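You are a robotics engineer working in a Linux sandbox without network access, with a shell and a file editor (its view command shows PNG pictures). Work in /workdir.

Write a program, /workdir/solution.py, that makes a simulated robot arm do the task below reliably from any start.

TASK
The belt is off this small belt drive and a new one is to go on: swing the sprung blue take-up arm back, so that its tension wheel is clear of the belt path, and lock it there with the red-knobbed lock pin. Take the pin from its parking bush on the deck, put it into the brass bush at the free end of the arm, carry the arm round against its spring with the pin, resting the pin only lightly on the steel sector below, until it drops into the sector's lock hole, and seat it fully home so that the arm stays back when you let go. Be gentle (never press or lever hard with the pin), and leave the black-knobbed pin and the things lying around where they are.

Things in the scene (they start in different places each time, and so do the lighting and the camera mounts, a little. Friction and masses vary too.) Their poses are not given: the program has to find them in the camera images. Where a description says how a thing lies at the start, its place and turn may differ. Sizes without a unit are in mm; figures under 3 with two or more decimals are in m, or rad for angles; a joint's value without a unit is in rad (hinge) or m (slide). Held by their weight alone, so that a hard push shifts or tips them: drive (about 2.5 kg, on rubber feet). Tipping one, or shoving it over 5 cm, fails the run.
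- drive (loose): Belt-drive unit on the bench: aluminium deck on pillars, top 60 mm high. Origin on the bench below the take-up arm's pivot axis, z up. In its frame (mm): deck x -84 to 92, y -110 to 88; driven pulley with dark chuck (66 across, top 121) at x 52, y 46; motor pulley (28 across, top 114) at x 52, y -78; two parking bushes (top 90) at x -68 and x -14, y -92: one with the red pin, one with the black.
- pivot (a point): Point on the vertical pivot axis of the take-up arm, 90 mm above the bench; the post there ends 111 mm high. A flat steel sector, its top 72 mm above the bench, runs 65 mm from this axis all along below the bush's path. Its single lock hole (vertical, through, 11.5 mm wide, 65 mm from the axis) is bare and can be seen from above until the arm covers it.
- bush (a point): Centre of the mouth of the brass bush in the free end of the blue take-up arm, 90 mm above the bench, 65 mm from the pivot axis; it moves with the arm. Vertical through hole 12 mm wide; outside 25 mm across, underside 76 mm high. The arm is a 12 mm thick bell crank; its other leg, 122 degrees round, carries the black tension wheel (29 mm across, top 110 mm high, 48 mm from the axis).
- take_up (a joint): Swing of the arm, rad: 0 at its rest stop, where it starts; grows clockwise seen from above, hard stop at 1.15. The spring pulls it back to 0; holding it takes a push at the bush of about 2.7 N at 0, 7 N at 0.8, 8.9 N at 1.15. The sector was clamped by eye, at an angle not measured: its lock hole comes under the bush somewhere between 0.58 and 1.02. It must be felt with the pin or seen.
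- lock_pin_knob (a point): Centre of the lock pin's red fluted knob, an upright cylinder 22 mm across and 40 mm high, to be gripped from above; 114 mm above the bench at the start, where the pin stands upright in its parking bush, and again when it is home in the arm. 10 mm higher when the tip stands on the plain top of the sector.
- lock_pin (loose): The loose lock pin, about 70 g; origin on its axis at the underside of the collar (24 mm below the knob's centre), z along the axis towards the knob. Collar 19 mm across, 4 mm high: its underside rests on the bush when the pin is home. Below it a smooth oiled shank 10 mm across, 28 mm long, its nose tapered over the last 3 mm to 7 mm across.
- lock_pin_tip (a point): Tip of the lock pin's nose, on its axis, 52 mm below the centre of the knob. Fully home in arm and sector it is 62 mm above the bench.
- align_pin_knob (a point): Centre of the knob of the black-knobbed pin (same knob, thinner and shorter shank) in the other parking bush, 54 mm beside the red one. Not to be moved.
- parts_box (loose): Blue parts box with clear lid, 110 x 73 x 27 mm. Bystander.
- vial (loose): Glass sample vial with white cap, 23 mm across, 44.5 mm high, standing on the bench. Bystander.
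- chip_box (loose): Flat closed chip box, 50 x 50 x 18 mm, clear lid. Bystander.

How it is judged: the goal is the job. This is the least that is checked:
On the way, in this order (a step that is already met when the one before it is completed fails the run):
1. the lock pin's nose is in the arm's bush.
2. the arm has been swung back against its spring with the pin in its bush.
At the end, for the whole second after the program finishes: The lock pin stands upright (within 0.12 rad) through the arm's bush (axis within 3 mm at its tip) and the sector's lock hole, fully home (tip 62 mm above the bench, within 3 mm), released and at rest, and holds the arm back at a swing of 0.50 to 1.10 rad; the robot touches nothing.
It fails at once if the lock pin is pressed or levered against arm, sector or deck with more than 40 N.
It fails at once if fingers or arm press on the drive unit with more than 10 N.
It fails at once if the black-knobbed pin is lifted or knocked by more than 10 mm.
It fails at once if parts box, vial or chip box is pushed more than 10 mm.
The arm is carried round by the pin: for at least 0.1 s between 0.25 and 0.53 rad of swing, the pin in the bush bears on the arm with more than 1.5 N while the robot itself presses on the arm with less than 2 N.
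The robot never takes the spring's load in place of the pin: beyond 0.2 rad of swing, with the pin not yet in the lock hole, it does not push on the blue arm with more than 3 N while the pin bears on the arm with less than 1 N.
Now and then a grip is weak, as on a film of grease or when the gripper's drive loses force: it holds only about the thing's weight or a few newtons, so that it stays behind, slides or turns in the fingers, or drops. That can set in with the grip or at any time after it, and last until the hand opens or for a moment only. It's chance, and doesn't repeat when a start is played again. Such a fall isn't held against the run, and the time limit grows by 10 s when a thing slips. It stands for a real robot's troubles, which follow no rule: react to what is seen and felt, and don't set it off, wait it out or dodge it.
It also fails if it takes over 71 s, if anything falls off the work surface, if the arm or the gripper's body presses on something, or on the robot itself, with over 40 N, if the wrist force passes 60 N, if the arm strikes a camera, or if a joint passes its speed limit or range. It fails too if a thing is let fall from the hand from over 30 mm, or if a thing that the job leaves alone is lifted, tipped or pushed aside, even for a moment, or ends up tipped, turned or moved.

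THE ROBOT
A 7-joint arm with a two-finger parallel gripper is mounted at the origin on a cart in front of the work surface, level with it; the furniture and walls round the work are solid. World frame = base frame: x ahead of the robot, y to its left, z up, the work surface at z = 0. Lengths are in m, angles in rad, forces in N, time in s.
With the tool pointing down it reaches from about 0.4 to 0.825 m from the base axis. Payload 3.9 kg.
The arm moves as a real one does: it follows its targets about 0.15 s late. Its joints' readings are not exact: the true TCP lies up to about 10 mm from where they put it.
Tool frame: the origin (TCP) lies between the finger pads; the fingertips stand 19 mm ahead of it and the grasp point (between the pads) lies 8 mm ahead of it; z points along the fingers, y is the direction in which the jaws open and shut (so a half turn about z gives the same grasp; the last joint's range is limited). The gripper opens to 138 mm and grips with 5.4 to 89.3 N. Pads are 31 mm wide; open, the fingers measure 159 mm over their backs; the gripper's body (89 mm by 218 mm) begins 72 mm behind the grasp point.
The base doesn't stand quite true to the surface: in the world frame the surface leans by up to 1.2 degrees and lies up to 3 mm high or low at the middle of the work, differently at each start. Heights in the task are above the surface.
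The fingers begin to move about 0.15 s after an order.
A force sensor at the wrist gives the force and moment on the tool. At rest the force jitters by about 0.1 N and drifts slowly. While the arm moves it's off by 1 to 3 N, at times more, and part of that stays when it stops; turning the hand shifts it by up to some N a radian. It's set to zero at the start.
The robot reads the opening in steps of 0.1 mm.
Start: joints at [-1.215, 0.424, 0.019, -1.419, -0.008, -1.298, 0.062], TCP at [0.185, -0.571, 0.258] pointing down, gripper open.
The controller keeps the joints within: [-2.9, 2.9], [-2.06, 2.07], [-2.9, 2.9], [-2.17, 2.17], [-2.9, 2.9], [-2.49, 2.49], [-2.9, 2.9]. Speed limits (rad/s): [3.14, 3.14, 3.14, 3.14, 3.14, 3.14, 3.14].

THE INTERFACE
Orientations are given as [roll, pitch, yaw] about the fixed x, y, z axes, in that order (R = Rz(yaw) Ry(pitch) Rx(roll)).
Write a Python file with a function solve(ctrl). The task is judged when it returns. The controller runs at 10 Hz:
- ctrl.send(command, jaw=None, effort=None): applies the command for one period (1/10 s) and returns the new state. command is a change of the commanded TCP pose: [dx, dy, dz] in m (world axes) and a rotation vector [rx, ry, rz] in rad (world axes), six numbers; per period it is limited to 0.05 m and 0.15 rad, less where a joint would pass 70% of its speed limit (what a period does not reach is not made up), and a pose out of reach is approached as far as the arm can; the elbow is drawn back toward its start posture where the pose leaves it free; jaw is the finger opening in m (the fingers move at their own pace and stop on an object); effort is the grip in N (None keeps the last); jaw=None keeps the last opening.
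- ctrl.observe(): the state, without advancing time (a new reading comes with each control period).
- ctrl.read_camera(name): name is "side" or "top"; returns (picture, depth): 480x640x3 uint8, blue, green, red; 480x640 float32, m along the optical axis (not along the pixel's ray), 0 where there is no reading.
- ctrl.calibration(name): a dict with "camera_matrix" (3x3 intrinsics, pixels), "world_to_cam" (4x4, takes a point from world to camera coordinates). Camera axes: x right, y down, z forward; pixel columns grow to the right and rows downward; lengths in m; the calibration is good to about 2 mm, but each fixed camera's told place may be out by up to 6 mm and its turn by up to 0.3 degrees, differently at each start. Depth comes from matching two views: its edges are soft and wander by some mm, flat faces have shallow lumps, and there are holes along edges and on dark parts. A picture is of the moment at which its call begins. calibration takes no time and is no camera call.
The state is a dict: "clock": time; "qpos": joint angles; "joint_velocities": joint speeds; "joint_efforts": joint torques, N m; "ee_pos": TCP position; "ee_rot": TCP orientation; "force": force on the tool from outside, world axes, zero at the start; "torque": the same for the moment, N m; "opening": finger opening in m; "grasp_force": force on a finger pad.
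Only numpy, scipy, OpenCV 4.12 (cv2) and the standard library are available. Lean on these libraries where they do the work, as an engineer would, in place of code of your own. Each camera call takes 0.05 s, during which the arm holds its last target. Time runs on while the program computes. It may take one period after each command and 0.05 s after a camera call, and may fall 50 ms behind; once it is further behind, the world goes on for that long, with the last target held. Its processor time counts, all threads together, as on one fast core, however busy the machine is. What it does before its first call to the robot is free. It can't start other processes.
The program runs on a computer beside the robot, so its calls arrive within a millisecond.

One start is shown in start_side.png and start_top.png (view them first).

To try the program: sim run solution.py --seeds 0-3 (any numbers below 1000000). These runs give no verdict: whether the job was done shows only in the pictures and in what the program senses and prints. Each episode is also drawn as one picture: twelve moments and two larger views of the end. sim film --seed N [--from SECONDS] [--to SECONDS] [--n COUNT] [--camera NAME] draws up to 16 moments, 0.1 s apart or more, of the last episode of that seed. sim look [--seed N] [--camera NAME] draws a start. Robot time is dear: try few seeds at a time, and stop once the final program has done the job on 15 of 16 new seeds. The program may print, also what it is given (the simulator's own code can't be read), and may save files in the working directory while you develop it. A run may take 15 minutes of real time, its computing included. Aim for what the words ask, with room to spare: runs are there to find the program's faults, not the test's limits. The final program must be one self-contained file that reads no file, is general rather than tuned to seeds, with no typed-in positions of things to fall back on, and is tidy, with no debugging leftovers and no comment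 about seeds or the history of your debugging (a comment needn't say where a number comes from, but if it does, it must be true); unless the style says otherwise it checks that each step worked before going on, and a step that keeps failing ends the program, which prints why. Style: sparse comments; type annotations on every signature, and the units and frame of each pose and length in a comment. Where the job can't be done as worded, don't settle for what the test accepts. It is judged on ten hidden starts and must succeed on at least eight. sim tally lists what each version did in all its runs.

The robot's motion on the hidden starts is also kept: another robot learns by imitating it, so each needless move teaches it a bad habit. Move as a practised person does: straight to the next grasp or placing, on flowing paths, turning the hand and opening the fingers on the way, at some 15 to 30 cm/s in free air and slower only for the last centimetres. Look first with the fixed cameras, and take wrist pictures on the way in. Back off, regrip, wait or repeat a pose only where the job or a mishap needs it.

View /workdir/start_side.png

View /workdir/start_top.png

```bash
cd /workdir; ls -la; sim --help; nproc; python3 -c "import cv2, scipy, matplotlib; print('ok')"
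```

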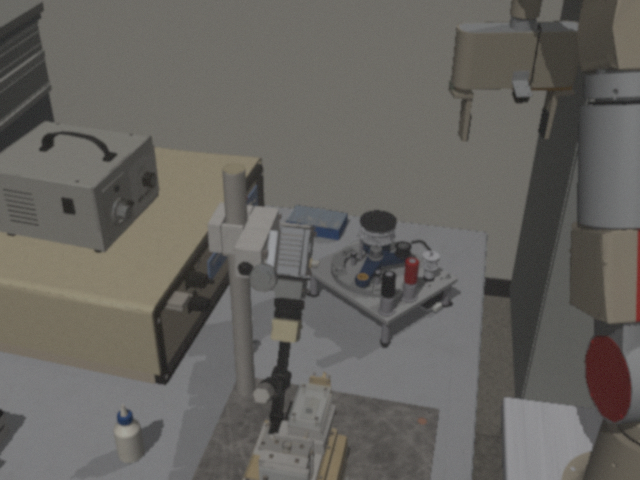

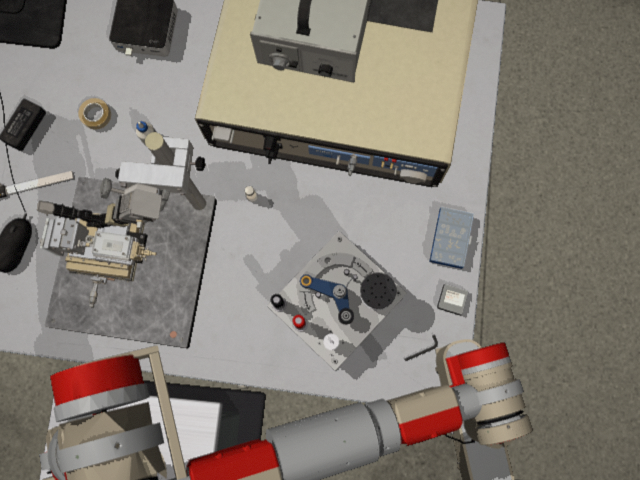

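```text
total 860
drwxr-xr-x  3 agent agent   4096 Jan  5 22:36 .
drwxr-xr-x 23 root  root    4096 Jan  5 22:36 ..
drwxr-xr-x  2 agent agent   4096 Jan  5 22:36 pics
-rw-r--r--  1 agent agent 425410 Jan  1  1970 start_side.png
-rw-r--r--  1 agent agent 441237 Jan  1  1970 start_top.png
usage: sim [-h] {run,look,film,tally} ...

positional arguments:
  {run,look,film,tally}

options:
  -h, --help            show this help message and exit
4
Traceback (most recent call last):
  File "<string>", line 1, in <module>
    import cv2, scipy, matplotlib; print('ok')
    ^^^^^^^^^^^^^^^^^^^^^^^^^^^^^
ModuleNotFoundError: No module named 'matplotlib'
```

```bash
cd /workdir; sim run --help; sim look --help; sim film --help; mkdir -p data; cat > dump.py <<'E'
import numpy as np, pickle, time
def solve(ctrl):
    d={'s':ctrl.observe()}
    for c in('top','side'):
        d[c]=[ctrl.read_camera(c) for _ in range(4)]
        d[c+'_cal']=ctrl.calibration(c)
    n='data/d_%d.pkl'%(time.time()*1000)
    pickle.dump(d,open(n,'wb')); print(n, d['s'], d['top_cal'], d['side_cal'])
E
time sim run dump.py --seeds 0-5; ls data pics
```

```text
usage: sim run [-h] [--seeds SEEDS] [--film] program

positional arguments:
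  program

options:
  -h, --help     show this help message and exit
  --seeds SEEDS
  --film
usage: sim look [-h] [--seed SEED] [--camera CAMERA]

options:
  -h, --help       show this help message and exit
  --seed SEED
  --camera CAMERA
usage: sim film [-h] [--seed SEED] [--from START] [--to STOP] [--n N]
                [--camera CAMERA]

options:
  -h, --help       show this help message and exit
  --seed SEED
  --from START
  --to STOP
  --n N
  --camera CAMERA
seed 0: ran (1.7 s)
  peaks (forces smoothed over 0.04 s; joint_speed as a share of its limit): {'wrist_N': 0.37, 'joint_speed': 0.0}
  printed:
    data/d_1799188596380.pkl {'clock': 0.0, 'qpos': array([-1.21061422,  0.42434125,  0.026128  , -1.41976318, -0.00538357,
           -1.30133172,  0.05738063]), 'joint_velocities': array([-0.0019386 , -0.00102166, -0.00228618,  0.0014776 , -0.00463846,
            0.00106227, -0.00383714]), 'joint_efforts': array([-1.50442882e-01, -4.17335159e+01, -1.70165922e+00,  1.95496608e+01,
           -8.93805043e-01, -3.01428252e-02,  1.27382607e-02]), 'ee_pos': array([ 0.19181892, -0.56753388,  0.25704698]), 'ee_rot': array([-3.13624171,  0.004017  , -1.24270968]), 'force': array([0., 0., 0.]), 'torque': array([-0.00137506, -0.00088944, -0.0020683 ]), 'grasp_force': 0.0, 'opening': 0.137592} {'camera_matrix': array([[722.01308384,   0.        , 336.6626669 ],
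           [  0.        , 722.01308384, 240.80109898],
           [  0.        ,   0.        ,   1.        ]]), 'world_to_cam': array([[-0.00468467, -0.99993812, -0.01009057, -0.34526823],
           [-0.98005459,  0.00659582, -0.19861898,  0.4892276 ],
           [ 0.19867325,  0.00895885, -0.98002484,  1.31676652],
           [ 0.        ,  0.        ,  0.        ,  1.        ]])} {'camera_matrix': array([[770.80818988,   0.        , 320.31043244],
           [  0.        , 770.80818988, 247.14631645],
           [  0.        ,   0.        ,   1.        ]]), 'world_to_cam': array([[-0.98566174, -0.16826935, -0.01250411,  0.38889584],
           [-0.08488697,  0.55855189, -0.82511453,  0.3275147 ],
           [ 0.14582568, -0.81222239, -0.5648271 ,  1.01141308],
           [ 0.        ,  0.        ,  0.        ,  1.        ]])}
seed 1: ran (1.7 s)
  peaks (forces smoothed over 0.04 s; joint_speed as a share of its limit): {'wrist_N': 0.34, 'joint_speed': 0.0}
  printed:
    data/d_1799188596494.pkl {'clock': 0.0, 'qpos': array([-1.22024788,  0.42440469,  0.02583048, -1.42787033, -0.0053504 ,
           -1.30022052,  0.06507538]), 'joint_velocities': array([-0.00634453, -0.00148318, -0.00333034,  0.00070146, -0.00436754,
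           -0.00031334,  0.00014969]), 'joint_efforts': array([ 5.84449253e-01, -4.19064603e+01, -1.26122358e+00,  1.20549251e+01,
           -7.95737269e-01, -9.87225781e-02,  2.61829654e-02]), 'ee_pos': array([ 0.18506993, -0.56642687,  0.25386778]), 'ee_rot': array([-3.13680865,  0.01110015, -1.26024175]), 'force': array([0., 0., 0.]), 'torque': array([ 0.00204102, -0.00466977,  0.0013816 ]), 'grasp_force': 0.0, 'opening': 0.137592} {'camera_matrix': array([[722.01308384,   0.        , 336.6626669 ],
           [  0.        , 722.01308384, 240.80109898],
           [  0.        ,   0.        ,   1.        ]]), 'world_to_cam': array([[-0.01895682, -0.99980852,  0.00485447, -0.35615955],
           [-0.98715912,  0.01794629, -0.15872872,  0.46081172],
           [ 0.1586112 , -0.00780112, -0.9873103 ,  1.32252961],
           [ 0.        ,  0.        ,  0.        ,  1.        ]])} {'camera_matrix': array([[770.80818988,   0.        , 320.31043244],
           [  0.        , 770.80818988, 247.14631645],
           [  0.        ,   0.        ,   1.        ]]), 'world_to_cam': array([[-0.9883953 , -0.15154476,  0.01043669,  0.39174101],
           [-0.09492446,  0.56254849, -0.82129687,  0.32685173],
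           [ 0.11859209, -0.81275666, -0.57040558,  1.03817838],
           [ 0.        ,  0.        ,  0.        ,  1.        ]])}
seed 2: ran (1.7 s)
  peaks (forces smoothed over 0.04 s; joint_speed as a share of its limit): {'wrist_N': 0.57, 'joint_speed': 0.0}
  printed:
    data/d_1799188596474.pkl {'clock': 0.0, 'qpos': array([-1.21150271,  0.42439435,  0.02606045, -1.42811668, -0.00547739,
           -1.30092547,  0.05848878]), 'joint_velocities': array([ 0.00892882, -0.00029316,  0.00067933,  0.00076879,  0.0006017 ,
            0.00079075,  0.00718851]), 'joint_efforts': array([-2.94133161e-01, -4.17180653e+01, -1.81642065e+00,  1.23370380e+01,
           -9.14797795e-01, -3.32397709e-02,  6.89661160e-03]), 'ee_pos': array([ 0.18997654, -0.5644648 ,  0.25377793]), 'ee_rot': array([-3.13681761,  0.01200358, -1.24465926]), 'force': array([0., 0., 0.]), 'torque': array([ 0.00051402,  0.0026817 , -0.00146055]), 'grasp_force': 0.0, 'opening': 0.137592} {'camera_matrix': array([[722.01308384,   0.        , 336.6626669 ],
           [  0.        , 722.01308384, 240.80109898],
           [  0.        ,   0.        ,   1.        ]]), 'world_to_cam': array([[-0.0288794 , -0.9993319 , -0.02239953, -0.34518268],
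           [-0.97985869,  0.03273211, -0.19699127,  0.48200142],
           [ 0.19759284,  0.01625938, -0.98014933,  1.34343655],
           [ 0.        ,  0.        ,  0.        ,  1.        ]])} {'camera_matrix': array([[770.80818988,   0.        , 320.31043244],
           [  0.        , 770.80818988, 247.14631645],
           [  0.        ,   0.        ,   1.        ]]), 'world_to_cam': array([[-0.98557255, -0.16711146, -0.02684242,  0.41929938],
           [-0.07558681,  0.57647497, -0.81361123,  0.31967859],
           [ 0.15143775, -0.79984396, -0.58078933,  1.01972527],
           [ 0.        ,  0.        ,  0.        ,  1.        ]])}
seed 3: ran (1.7 s)
  peaks (forces smoothed over 0.04 s; joint_speed as a share of its limit): {'wrist_N': 1.48, 'joint_speed': 0.01}
  printed:
    data/d_1799188596392.pkl {'clock': 0.0, 'qpos': array([-1.21028234,  0.42440038,  0.02639574, -1.4280076 , -0.00293928,
           -1.29407965,  0.06041696]), 'joint_velocities': array([ 0.00535191, -0.00121145,  0.00776167,  0.00167274,  0.00948632,
            0.0050146 ,  0.01489939]), 'joint_efforts': array([-6.97115620e-01, -4.20416996e+01, -2.03265377e+00,  1.21594185e+01,
           -9.40538766e-01, -8.39281422e-02,  2.16318337e-02]), 'ee_pos': array([ 0.19241676, -0.56596728,  0.25369101]), 'ee_rot': array([-3.13384999,  0.00523342, -1.24578839]), 'force': array([0., 0., 0.]), 'torque': array([-0.00135839, -0.00188841, -0.0028877 ]), 'grasp_force': 0.0, 'opening': 0.137592} {'camera_matrix': array([[722.01308384,   0.        , 336.6626669 ],
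           [  0.        , 722.01308384, 240.80109898],
           [  0.        ,   0.        ,   1.        ]]), 'world_to_cam': array([[-0.01214359, -0.99986542, -0.01103073, -0.35383319],
           [-0.97943985,  0.01411566, -0.20124195,  0.47100358],
           [ 0.20137057,  0.00836013, -0.97947945,  1.32934048],
           [ 0.        ,  0.        ,  0.        ,  1.        ]])} {'camera_matrix': array([[770.80818988,   0.        , 320.31043244],
           [  0.        , 770.80818988, 247.14631645],
           [  0.        ,   0.        ,   1.        ]]), 'world_to_cam': array([[-0.97844053, -0.20651412,  0.00245781,  0.38456012],
           [-0.12065847,  0.56192681, -0.81833965,  0.32554252],
           [ 0.16761758, -0.80099324, -0.57472965,  1.01059176],
           [ 0.        ,  0.        ,  0.        ,  1.        ]])}
seed 4: ran (1.7 s)
  peaks (forces smoothed over 0.04 s; joint_speed as a share of its limit): {'wrist_N': 0.29, 'joint_speed': 0.0}
  printed:
    data/d_1799188602317.pkl {'clock': 0.0, 'qpos': array([-1.22027613,  0.42439686,  0.02593762, -1.42787858, -0.0053748 ,
           -1.29751632,  0.06502123]), 'joint_velocities': array([-0.00614787, -0.00092136, -0.00484886,  0.00171818, -0.00584501,
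            0.0001544 ,  0.01070346]), 'joint_efforts': array([ 4.62182066e-01, -4.20806823e+01, -7.68681562e-01,  1.20550667e+01,
           -8.27739444e-01, -9.46726029e-02,  6.84276097e-03]), 'ee_pos': array([ 0.1854236 , -0.5672345 ,  0.25385813]), 'ee_rot': array([-3.13661199,  0.00840205, -1.26012432]), 'force': array([0., 0., 0.]), 'torque': array([ 0.00536367, -0.00385241,  0.00575996]), 'grasp_force': 0.0, 'opening': 0.137592} {'camera_matrix': array([[722.01308384,   0.        , 336.6626669 ],
           [  0.        , 722.01308384, 240.80109898],
           [  0.        ,   0.        ,   1.        ]]), 'world_to_cam': array([[-0.07422173, -0.99724083, -0.00136747, -0.33227365],
           [-0.97914002,  0.07313448, -0.18956839,  0.51624487],
           [ 0.18914535, -0.01273115, -0.98186657,  1.30543105],
           [ 0.        ,  0.        ,  0.        ,  1.        ]])} {'camera_matrix': array([[770.80818988,   0.        , 320.31043244],
           [  0.        , 770.80818988, 247.14631645],
           [  0.        ,   0.        ,   1.        ]]), 'world_to_cam': array([[-0.97900701, -0.20073737,  0.0353522 ,  0.3889014 ],
           [-0.140737  ,  0.54027315, -0.82963728,  0.35987974],
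           [ 0.14743936, -0.81719608, -0.55718237,  1.02668698],
           [ 0.        ,  0.        ,  0.        ,  1.        ]])}
seed 5: ran (1.7 s)
  peaks (forces smoothed over 0.04 s; joint_speed as a share of its limit): {'wrist_N': 0.53, 'joint_speed': 0.01}
  printed:
    data/d_1799188602308.pkl {'clock': 0.0, 'qpos': array([-1.21055412,  0.42434672,  0.02616902, -1.42811481, -0.00534224,
           -1.30020434,  0.06347156]), 'joint_velocities': array([-1.54405753e-02, -1.66382433e-03, -8.67267018e-03, -3.89220847e-05,
           -1.83111269e-04, -2.74201657e-03,  6.92799831e-03]), 'joint_efforts': array([-2.25217051e-01, -4.14869359e+01, -1.74329893e+00,  1.23651504e+01,
           -9.18649150e-01,  7.81036680e-02,  1.83483523e-02]), 'ee_pos': array([ 0.19069552, -0.5644708 ,  0.25379538]), 'ee_rot': array([-3.13665562,  0.01126822, -1.2486338 ]), 'force': array([0., 0., 0.]), 'torque': array([-0.00045329,  0.00121332,  0.00194496]), 'grasp_force': 0.0, 'opening': 0.137592} {'camera_matrix': array([[722.01308384,   0.        , 336.6626669 ],
           [  0.        , 722.01308384, 240.80109898],
           [  0.        ,   0.        ,   1.        ]]), 'world_to_cam': array([[-0.03734553, -0.99909134, -0.02053778, -0.34492669],
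           [-0.97792518,  0.04076719, -0.20493996,  0.49140033],
           [ 0.20559101,  0.01243082, -0.97855905,  1.33758518],
           [ 0.        ,  0.        ,  0.        ,  1.        ]])} {'camera_matrix': array([[770.80818988,   0.        , 320.31043244],
           [  0.        , 770.80818988, 247.14631645],
           [  0.        ,   0.        ,   1.        ]]), 'world_to_cam': array([[-0.98921474, -0.14508498, -0.02011311,  0.40692954],
           [-0.06954503,  0.58608085, -0.80726249,  0.30667924],
           [ 0.12890957, -0.79715719, -0.58984975,  1.02144571],
           [ 0.        ,  0.        ,  0.        ,  1.        ]])}
6 run
data:
d_1799188596380.pkl
d_1799188596392.pkl
d_1799188596474.pkl
d_1799188596494.pkl
d_1799188602308.pkl
d_1799188602317.pkl

pics:

real	0m13.733s
user	0m0.019s
sys	0m0.000s
```

```bash
cd /workdir/data; mv d_*6380.pkl s0.pkl; mv d_*6494.pkl s1.pkl; mv d_*6474.pkl s2.pkl; mv d_*6392.pkl s3.pkl; mv d_*2317.pkl s4.pkl; mv d_*2308.pkl s5.pkl; cd ..
cat > v.py <<'E'
import pickle,numpy as np,cv2
T=[];S=[]
for i in range(6):
    d=pickle.load(open(f'data/s{i}.pkl','rb'))
    T.append(d['top'][0][0]);S.append(d['side'][0][0])
cv2.imwrite('pics/t.png',np.vstack([np.hstack(T[:3]),np.hstack(T[3:])]))
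cv2.imwrite('pics/s.png',np.vstack([np.hstack(S[:3]),np.hstack(S[3:])]))
E
python3 v.py
```

View /workdir/pics/t.png

View /workdir/pics/s.png

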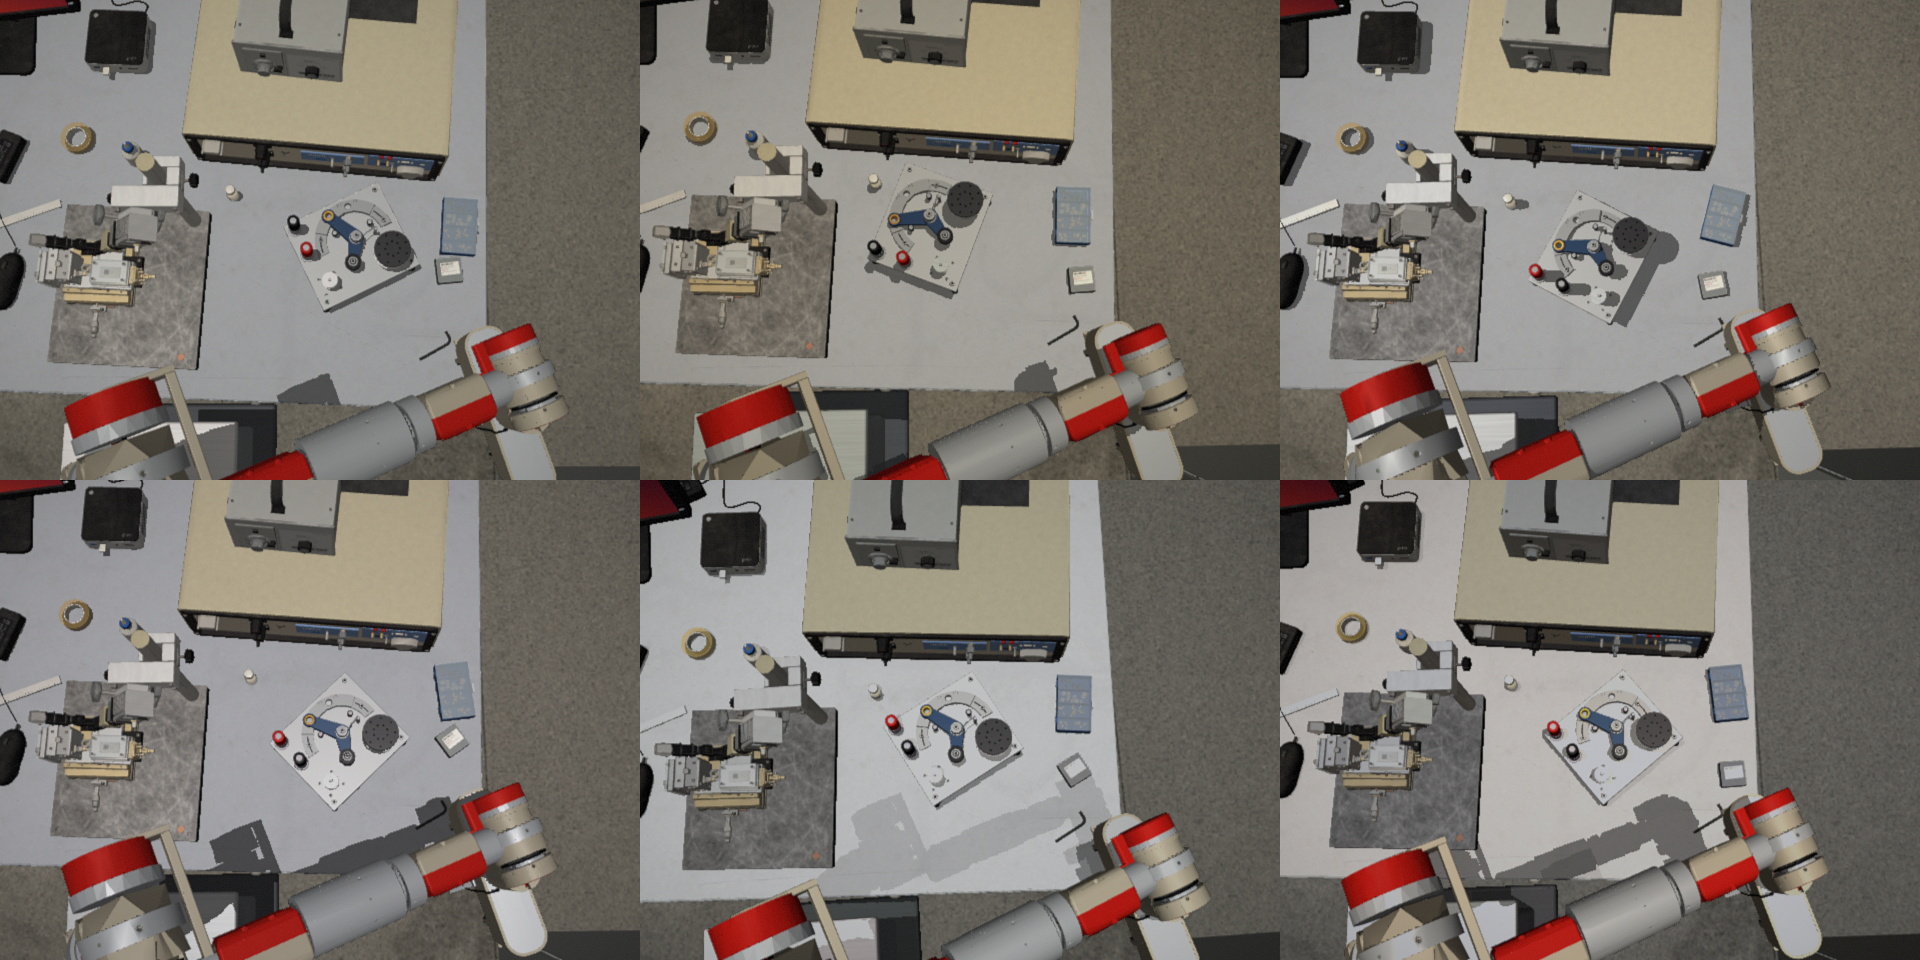

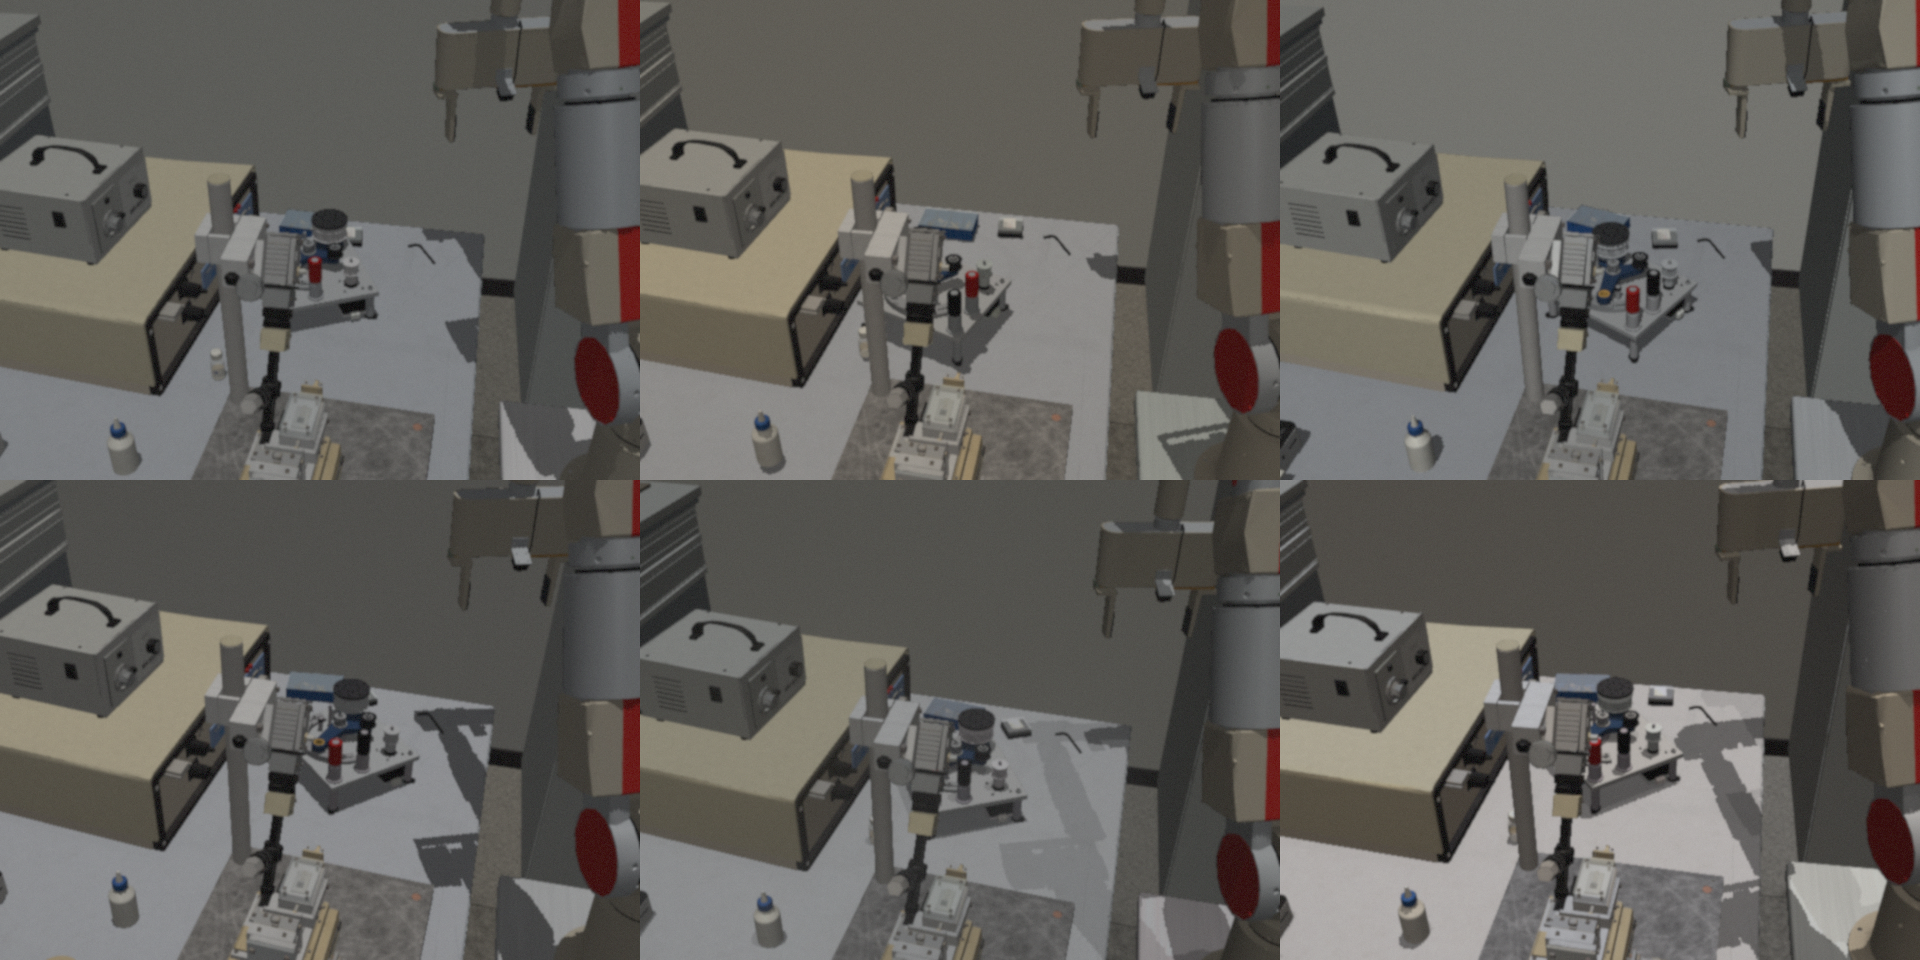

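```bash
cd /workdir; cat > v.py <<'E'
import pickle,numpy as np,cv2
def cloud(dep,cal):
    K=cal['camera_matrix'];T=np.linalg.inv(cal['world_to_cam'])
    v,u=np.mgrid[:480,:640]
    P=np.stack([(u-K[0,2])/K[0,0]*dep,(v-K[1,2])/K[1,1]*dep,dep],-1)
    return P@T[:3,:3].T+T[:3,3]
if __name__=='__main__':
  C=[(352,243),(288,225),(318,255),(340,260),(315,255),(335,255)]
  T=[];S=[]
  for i in range(6):
    d=pickle.load(open(f'data/s{i}.pkl','rb'))
    u,v=C[i]
    im=np.mean([x[0] for x in d['top']],0).astype(np.uint8)
    dep=d['top'][0][1]
    P=cloud(dep,d['top_cal'])
    print(P[v,u], np.linalg.inv(d['top_cal']['world_to_cam'])[:3,3], np.std(d['top'][0][0].astype(float)-d['top'][1][0]), np.median(abs(dep-d['top'][1][1])))
    h=cv2.applyColorMap(np.clip(P[...,2]/0.15*255,0,255).astype(np.uint8),cv2.COLORMAP_TURBO);h[dep==0]=0
    T.append(cv2.resize(im[v-75:v+75,u-75:u+75],None,fx=4.4,fy=4.4,interpolation=cv2.INTER_CUBIC))
    S.append(cv2.resize(h[v-75:v+75,u-75:u+75],None,fx=4.4,fy=4.4,interpolation=cv2.INTER_NEAREST))
    if i==1:
        H=np.zeros((500,500));ok=dep>0
        r=((1.0-P[...,0][ok])*500).astype(int);c=((0.2-P[...,1][ok])*500).astype(int);m=(r>=0)&(r<500)&(c>=0)&(c<500)
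        np.maximum.at(H,(r[m],c[m]),P[...,2][ok][m])
        H=cv2.resize(cv2.applyColorMap(np.clip(H/0.4*255,0,255).astype(np.uint8),cv2.COLORMAP_TURBO),None,fx=2,fy=2,interpolation=0)
        H[::100]=255;H[:,::100]=255
        cv2.imwrite('pics/h.png',H)
        for p in[(300,110),(130,185),(125,152),(135,210),(270,10),(100,255),(177,170)]:print(p,P[p[1],p[0]])
  cv2.imwrite('pics/t.png',np.vstack([np.hstack(T[:3]),np.hstack(T[3:])]))
  cv2.imwrite('pics/s.png',np.vstack([np.hstack(S[:3]),np.hstack(S[3:])]))
E
python3 v.py
```

View /workdir/pics/t.png

View /workdir/pics/s.png

View /workdir/pics/h.png

```text
[ 0.47392387 -0.37642522  0.09194084] [ 0.216246   -0.36027043  1.38414983] 1.7210655625876317 0.0036424398
[ 0.47821586 -0.2758225   0.08005578] [ 0.23837483 -0.354044    1.38062013] 1.73723112022513 0.003649056
(300, 110) [ 0.67072894 -0.30330207  0.15564853]
(130, 185) [ 0.49794648 -0.05487941  0.32601235]
(125, 152) [ 0.52912824 -0.06582406  0.39385184]
(135, 210) [ 0.46003908 -0.06280083  0.3241553 ]
(270, 10) [ 0.23837483 -0.354044    1.38062013]
(100, 255) [0.41976644 0.04547279 0.14313627]
(177, 170) [ 0.52714546 -0.11874679  0.29850776]
[ 0.43581041 -0.32555101  0.09174091] [ 0.19687117 -0.38257243  1.40398657] 2.1620604890572332 0.003772974
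[ 0.42117085 -0.366106    0.09019689] [ 0.18933283 -0.37154756  1.39294433] 1.932471644320379 0.0036838055
[ 0.45956466 -0.32806956  0.08698334] [ 0.23389787 -0.35249251  1.37916843] 1.65720971459445 0.003744781
[ 0.44097122 -0.36058741  0.09404643] [ 0.1926758  -0.38127356  1.40252962] 2.729190722756441 0.0037578344
```

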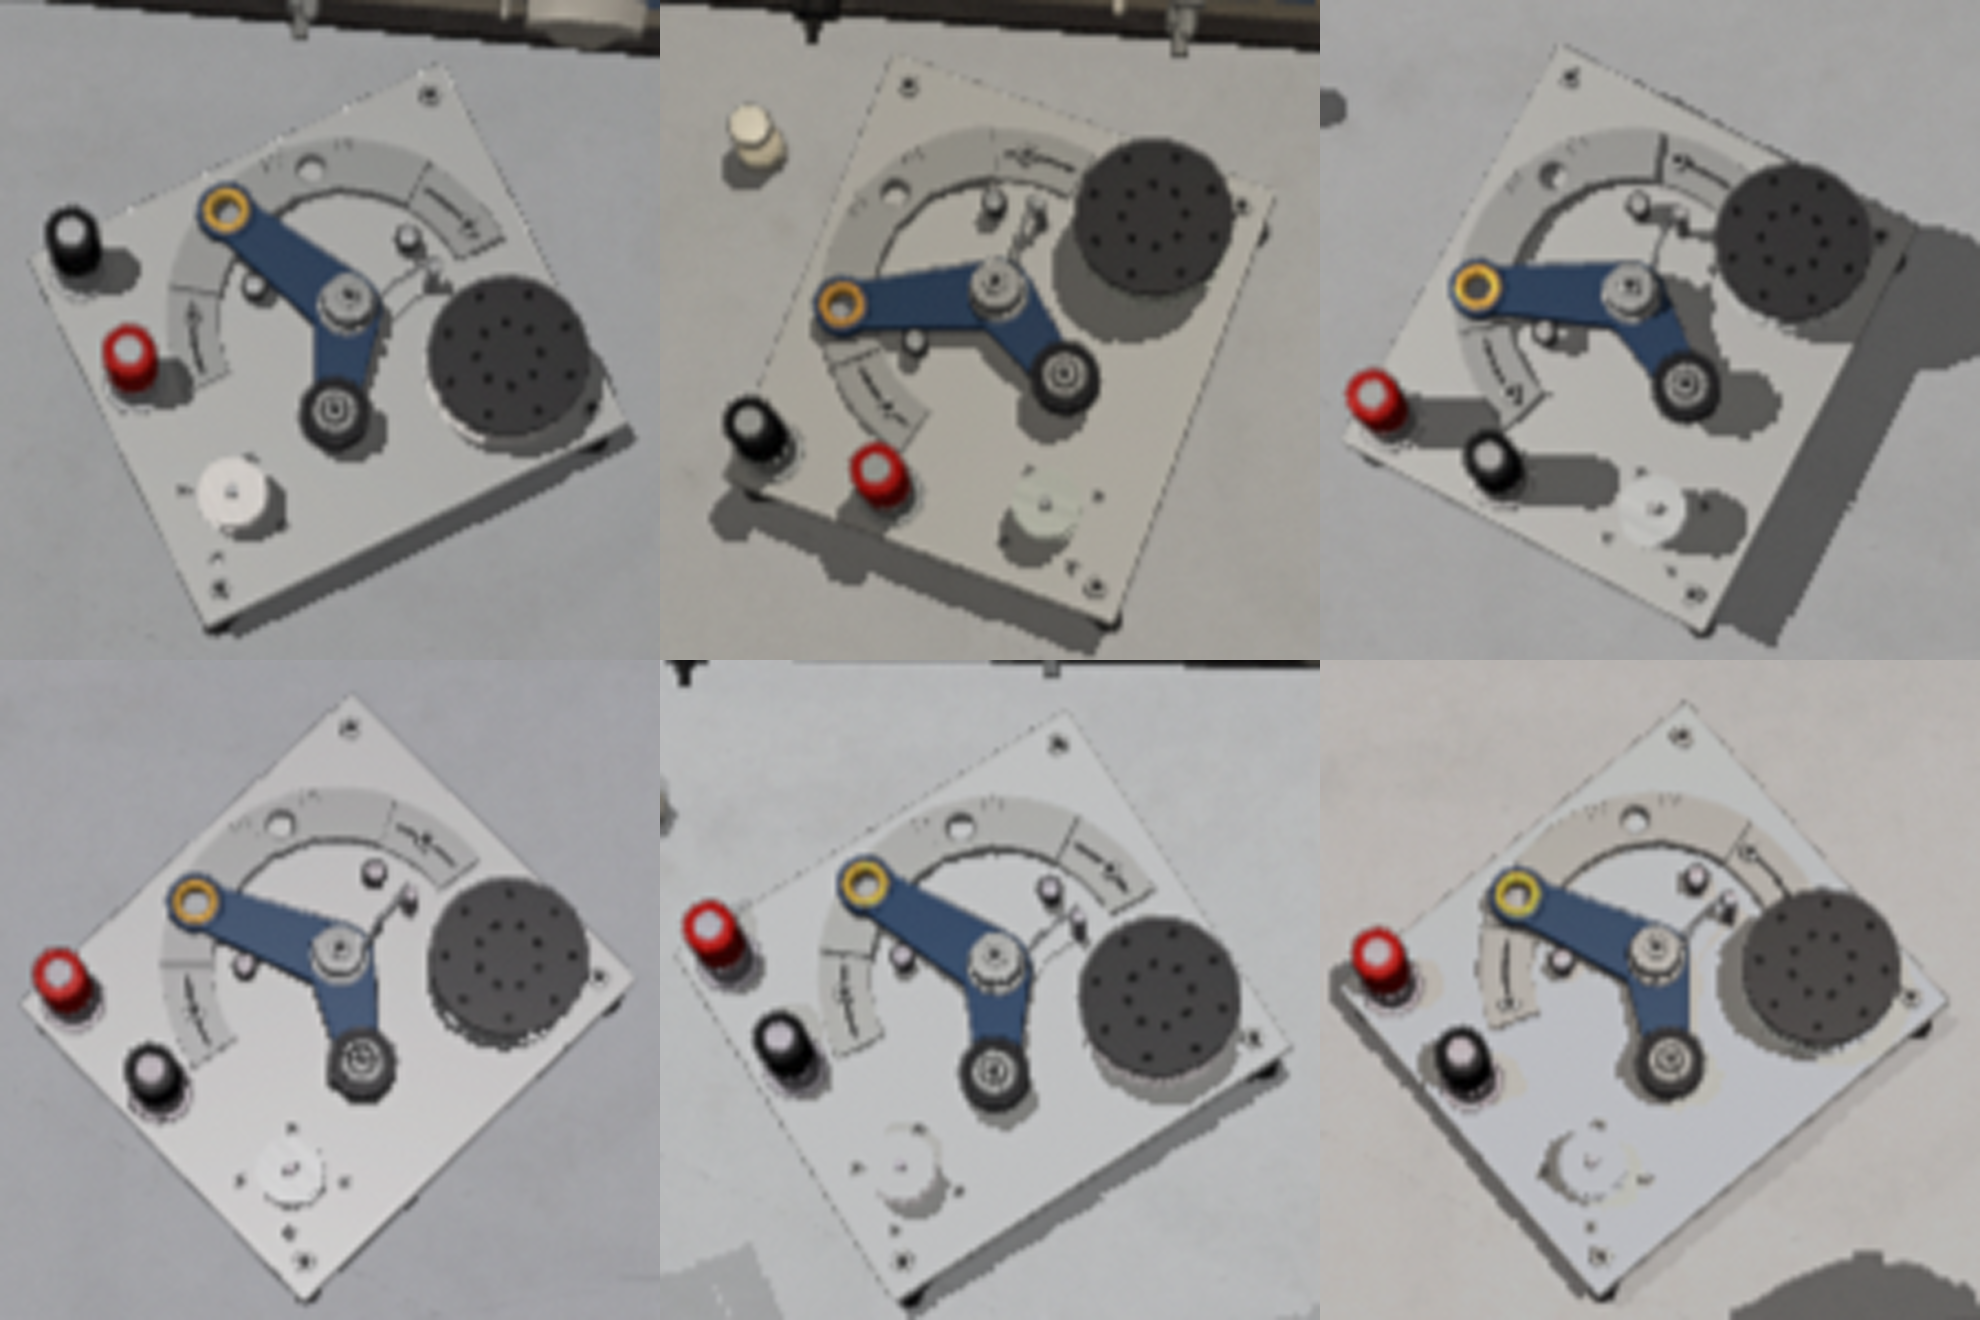

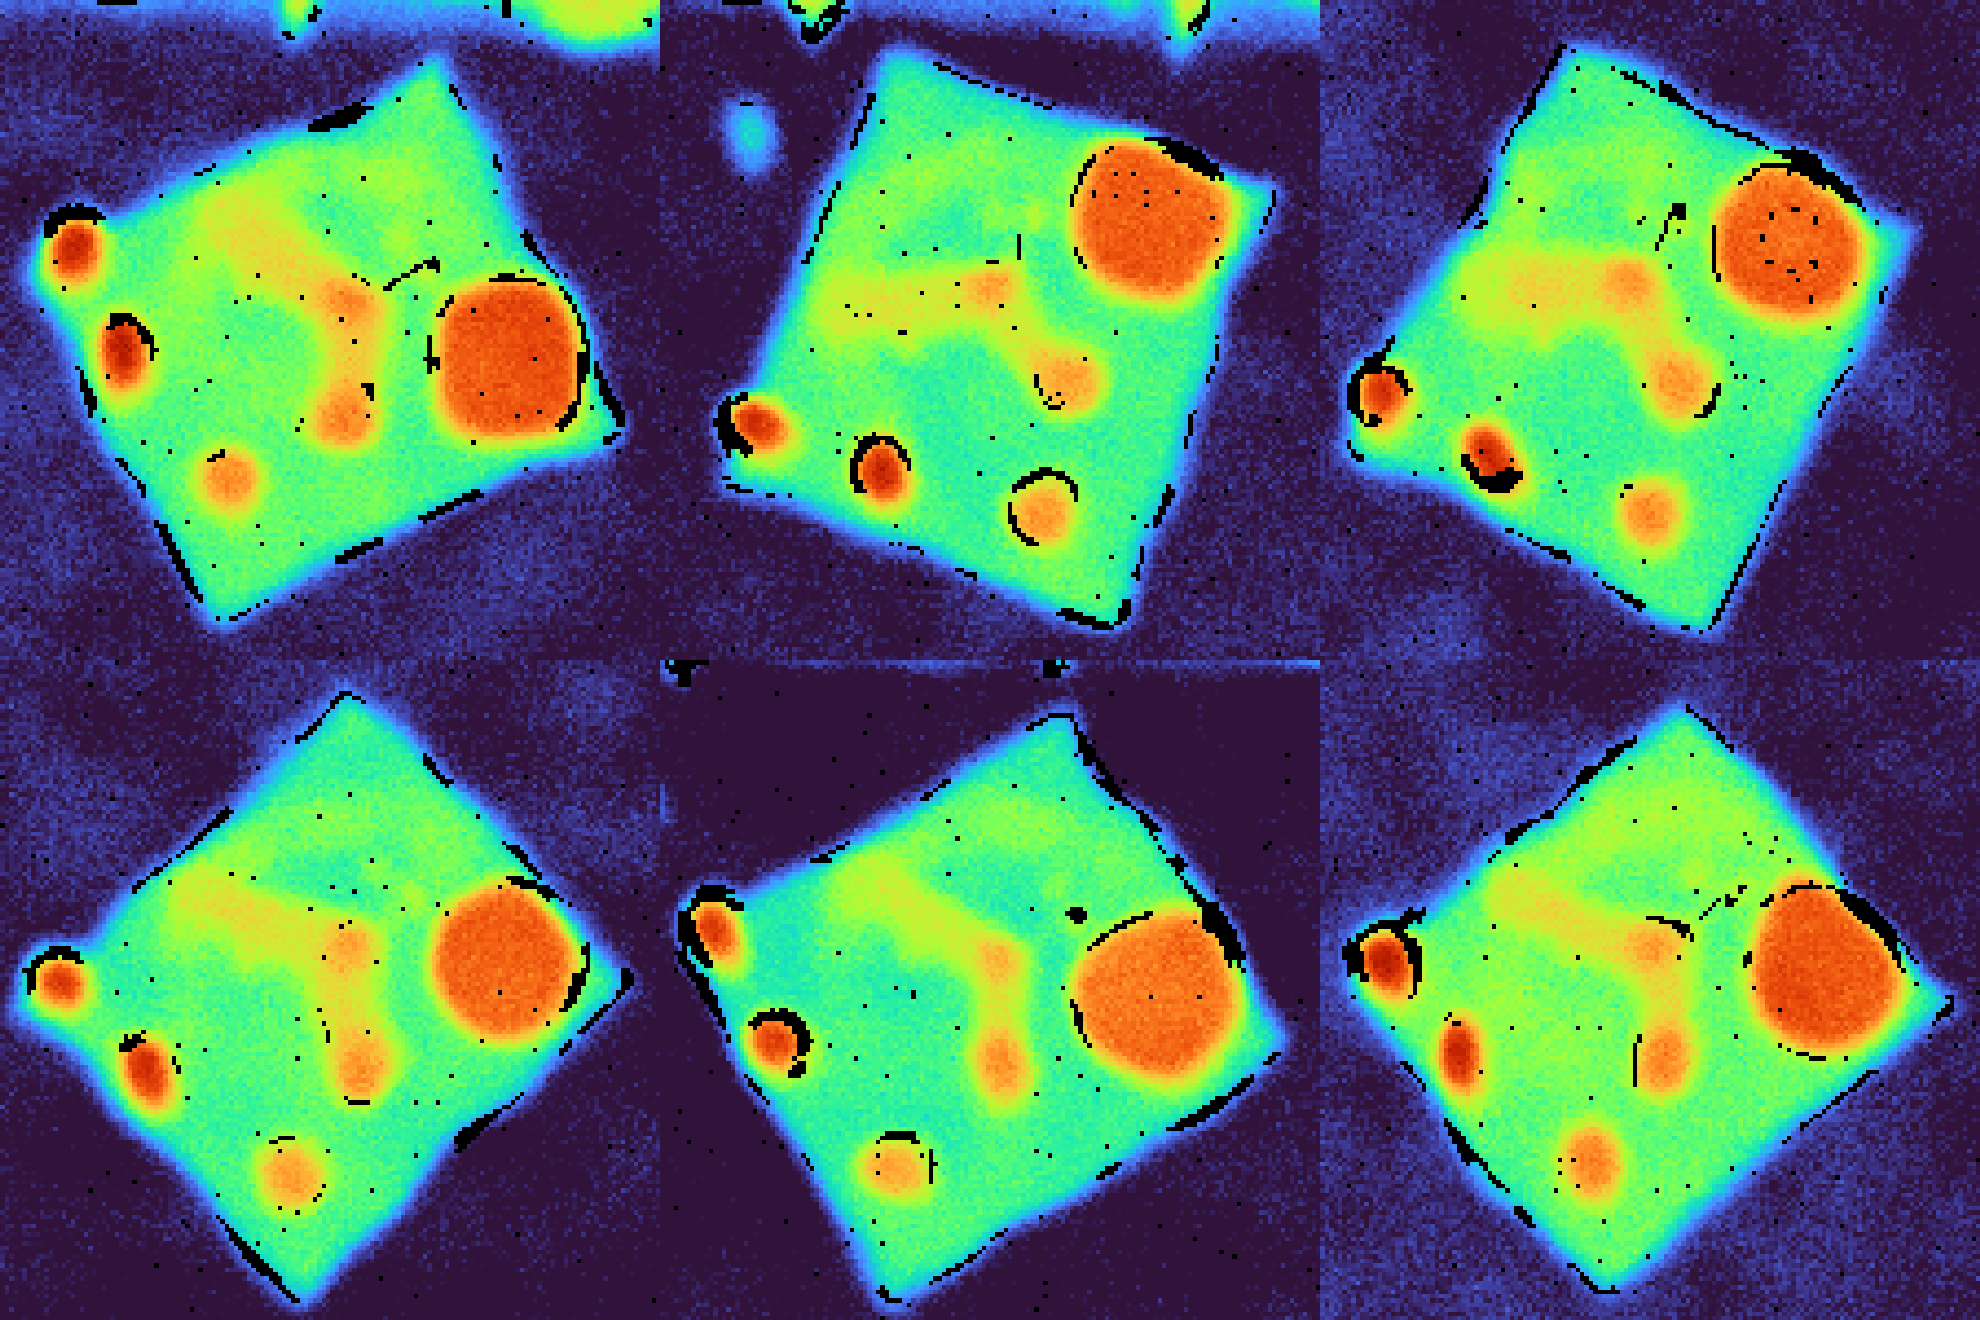

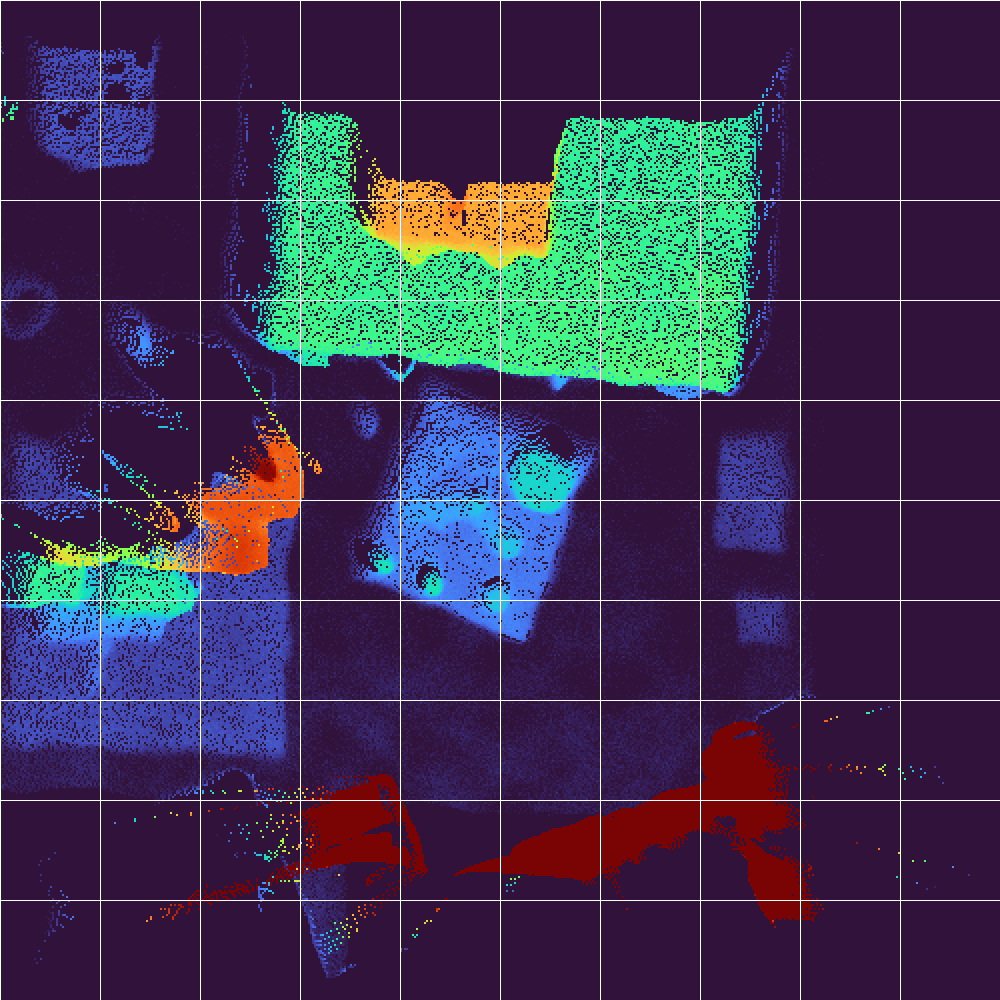

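```bash
cd /workdir; cat > per.py <<'E'
from __future__ import annotations
from dataclasses import dataclass
from typing import Any
import cv2
import numpy as np
from scipy import ndimage
from scipy.spatial.transform import Rotation

Array = np.ndarray
PARKS = np.array([[-0.068, -0.092], [-0.014, -0.092]])
CHUCK = np.array([0.052, 0.046])
ARM_LENGTH = 0.065
Z_SECTOR, Z_BUSH, Z_CHUCK, Z_KNOB_TOP = 0.072, 0.090, 0.121, 0.134

class Failure(Exception): pass

class View:
    def __init__(self, ctrl: Any, name: str, frames: int = 1) -> None:
        shots = [ctrl.read_camera(name) for _ in range(frames)]
        cal = ctrl.calibration(name)
        self.k, self.to_cam = np.asarray(cal["camera_matrix"]), np.asarray(cal["world_to_cam"])
        self.image = np.mean([s[0] for s in shots], axis=0, dtype=np.float32)
        depth = shots[-1][1][::2, ::2]
        v, u = np.nonzero(depth)
        rays = np.c_[2 * u, 2 * v, np.ones(len(u))] @ np.linalg.inv(self.k).T
        self.points = (rays * depth[v, u, None] - self.to_cam[:3, 3]) @ self.to_cam[:3, :3]
        self.colours = self.image[2 * v, 2 * u]

    def sample(self, points: Array) -> Array:
        pix = (points @ self.to_cam[:3, :3].T + self.to_cam[:3, 3]) @ self.k.T
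        return cv2.remap(self.image, (pix[..., :2] / pix[..., 2:]).astype(np.float32), None, cv2.INTER_LINEAR)

def fit_bench(points, near):
    pts = points[(np.linalg.norm(points[:, :2] - near, axis=1) < 0.28) & (abs(points[:, 2]) < 0.025)]
    a = np.c_[pts[:, :2], np.ones(len(pts))]
    plane = np.array([0, 0, np.median(pts[:, 2])])
    for tol in (0.010, 0.007, 0.005, 0.005):
        keep = abs(a @ plane - pts[:, 2]) < tol
        plane = np.linalg.lstsq(a[keep], pts[keep, 2], rcond=None)[0]
    return plane
def blueness(c): return (c[...,0]-c[...,2])/(c.sum(-1)+20)
def redness(c): return (c[...,2]-np.maximum(c[...,0],c[...,1]))/(c.sum(-1)+20)
def brassiness(c): return np.minimum(c[...,1],c[...,2])-c[...,0]
def darkness(c): return -c.mean(-1)
def green(c): return c[...,1]

def find_disc(view, plane, guess, height, shade, radii, reach):
    step=0.0005
    inner,outer,rim=radii
    n,m=int(rim/step)+1,int(reach/step)
    g=np.arange(-n-m,n+m+1)*step
    xy=np.stack(np.meshgrid(g,g),-1)+guess
    patch=shade(view.sample(np.dstack([xy,xy@plane[:2]+plane[2]+height])))
    r=np.hypot(*np.meshgrid(g[m:-m],g[m:-m]))
    t=(np.clip((outer-r)/step+.5,0,1)*(np.clip((r-inner)/step+.5,0,1) if inner else 1))
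    mask=r<rim
    t=((t-t[mask].mean())*mask).astype(np.float32)
    s=cv2.matchTemplate(patch.astype(np.float32),t,cv2.TM_CCORR)/(t*t).sum()
    _,best,_,(j,i)=cv2.minMaxLoc(s[1:-1,1:-1]);i+=1;j+=1
    f=lambda a,b,c:0.5*(a-c)/min(a-2*b+c,-1e-9)
    return guess+step*(np.array([j+f(*s[i,j-1:j+2]),i+f(*s[i-1:i+2,j])])-m),best
E
cat > t1.py <<'E'
from per import *
import pickle,time
np.set_printoptions(precision=2,suppress=True,linewidth=200)
class C:
    def __init__(s,f): s.d=pickle.load(open(f,'rb'));s.i=0
    def read_camera(s,n): s.i+=1;return s.d[n][s.i%len(s.d[n])]
    def calibration(s,n): return s.d[n+'_cal']
    def observe(s): return s.d['s']
if __name__=='__main__':
  out=[];out2=[]
  for i in range(6):
    c=C(f'data/s{i}.pkl');t=time.time()
    v=View(c,'top',2)
    P=v.points
    m=(blueness(v.colours)>0.15)&(P[:,2]>0.065)&(P[:,2]<0.11)
    b=P[m,:2]; k=(np.linalg.norm(b[:,None]-b,axis=2)<0.04); ctr=b[k[k.sum(1).argmax()]].mean(0)
    pl=fit_bench(P,ctr)
    h=P[:,2]-P[:,:2]@pl[:2]-pl[2]; d=np.linalg.norm(P[:,:2]-ctr,axis=1)
    red=np.median(P[(redness(v.colours)>.25)&(h>.08)&(h<.15)&(d<.13),:2],0)
    bush,sb=find_disc(v,pl,ctr,.090,brassiness,(.006,.009,.012),.07)
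    red,sr=find_disc(v,pl,red,.134,green,(0,.0055,.009),.006)
    ch=np.median(P[(h>.112)&(h<.13)&(d<.12)&(v.colours.max(1)<100),:2],0)
    ch,sc=find_disc(v,pl,ch,.121,darkness,(0,.033,.037),.02)
    # pose from chuck+red
    best=None
    for p in (0,1):
        a=PARKS[p]-CHUCK;w=red-ch
        e=np.linalg.norm(w)-np.linalg.norm(a)
        if best is None or abs(e)<abs(best[0]): best=(e,p,np.arctan2(w[1],w[0])-np.arctan2(a[1],a[0]))
    e,p,yaw=best;R=np.array([[np.cos(yaw),-np.sin(yaw)],[np.sin(yaw),np.cos(yaw)]]);o=red-R@PARKS[p]
    blk,sk=find_disc(v,pl,o+R@PARKS[1-p],.134,green,(0,.0055,.009),.005)
    piv,sp=find_disc(v,pl,o,.105,lambda c:-blueness(c),(0,.011,.015),.005)
    bd=(bush-o)@R;an=np.arctan2(bd[1],bd[0])+np.radians(122)
    wh,sw=find_disc(v,pl,o+R@(.048*np.array([np.cos(an),np.sin(an)])),.110,green,(0,.008,.013),.005)
    print(i,m.sum(),'tilt',np.degrees(pl[:2]),'z',round(1e3*(o@pl[:2]+pl[2]),1),'yaw',round(np.degrees(yaw)%360-360,1),'o',o*1e3, 'chuckh',np.median(h[np.linalg.norm(P[:,:2]-ch,axis=1)<.02]))
    print('   ',[(n,(q-o)@R*1e3) for n,q in dict(bush=bush,ch=ch,blk=blk,piv=piv,wh=wh).items()],np.array([sb,sr,sc,sk,sp,sw]),time.time()-t)
    a=np.arctan2(*(bush-o)[::-1])-np.arange(0.3,1.3,.0025);rr=np.arange(.05,.08,.00016)
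    xy=o+rr[:,None,None]*np.stack([np.cos(a),np.sin(a)],-1)
    out.append(v.sample(np.dstack([xy,xy@pl[:2]+pl[2]+.072])))
    g=np.arange(-.12,.1,.0004);xy=np.stack(np.meshgrid(g,g[::-1]),-1)@R.T+o
    out2.append(v.sample(np.dstack([xy,xy@pl[:2]+pl[2]+.09])))
  cv2.imwrite('pics/t.png',np.vstack([np.hstack(out[:3]),np.hstack(out[3:])]))
E
python3 t1.py
```

View /workdir/pics/t.png

```text
0 110 tilt [0.08 0.67] z 4.5 yaw -154.5 o [ 484.54 -383.58] chuckh 0.11975252561316117
    [('bush', array([-58.77, -28.19])), ('ch', array([51.68, 45.33])), ('blk', array([-67.88, -92.15])), ('piv', array([ 2.89, -4.  ])), ('wh', array([ 40.31, -26.46]))] [ 55.4  100.62  74.21 101.2    0.09  51.1 ] 0.042600154876708984
1 109 tilt [-0.96  0.24] z 0.0 yaw -111.6 o [ 494.17 -279.72] chuckh 0.12161328008272707
    [('bush', array([-58.59, -28.77])), ('ch', array([51.61, 45.19])), ('blk', array([-67.83, -92.26])), ('piv', array([ 1.54, -6.09])), ('wh', array([ 39.79, -27.09]))] [46.62 91.36 68.5  89.23  0.1  54.4 ] 0.02463555335998535
2 113 tilt [0.42 0.99] z 1.5 yaw -119.4 o [ 452.18 -318.09] chuckh 0.1171749840979562
    [('bush', array([-59.78, -27.77])), ('ch', array([51.63, 45.57])), ('blk', array([-14.15, -91.98])), ('piv', array([ 1.2 , -4.43])), ('wh', array([ 39.79, -26.28]))] [64.9  96.06 70.13 98.33  0.1  55.26] 0.022180795669555664
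3 27 tilt [ 1.05 -0.09] z -0.1 yaw -137.0 o [ 435.54 -369.85] chuckh 0.11885026599005052
    [('bush', array([-59.4 , -27.32])), ('ch', array([51.38, 45.28])), ('blk', array([-13.95, -91.86])), ('piv', array([ 1.12, -3.2 ])), ('wh', array([ 40.92, -26.48]))] [53.63 93.86 74.65 96.53  0.08 42.45] 0.021935462951660156
4 110 tilt [-0.53 -0.22] z -3.1 yaw -151.6 o [ 471.17 -330.76] chuckh 0.1188673364229563
    [('bush', array([-58.19, -27.74])), ('ch', array([51.83, 45.81])), ('blk', array([-14.09, -91.84])), ('piv', array([ 3.59, -2.91])), ('wh', array([ 40.53, -25.93]))] [ 65.03 105.48  91.08 107.08   0.1   61.23] 0.0222012996673584
5 117 tilt [-0.06  0.86] z 4.7 yaw -142.2 o [ 455.55 -364.68] chuckh 0.11598334796268163
    [('bush', array([-59.54, -28.76])), ('ch', array([50.76, 44.58])), ('blk', array([-14.48, -91.74])), ('piv', array([ 1.5 , -4.58])), ('wh', array([ 38.99, -27.12]))] [ 69.1  102.49  72.83 105.78   0.09  59.25] 0.021849393844604492
[ WARN:0@0.362] global loadsave.cpp:1063 imwrite_ Unsupported depth image for selected encoder is fallbacked to CV_8U.
```

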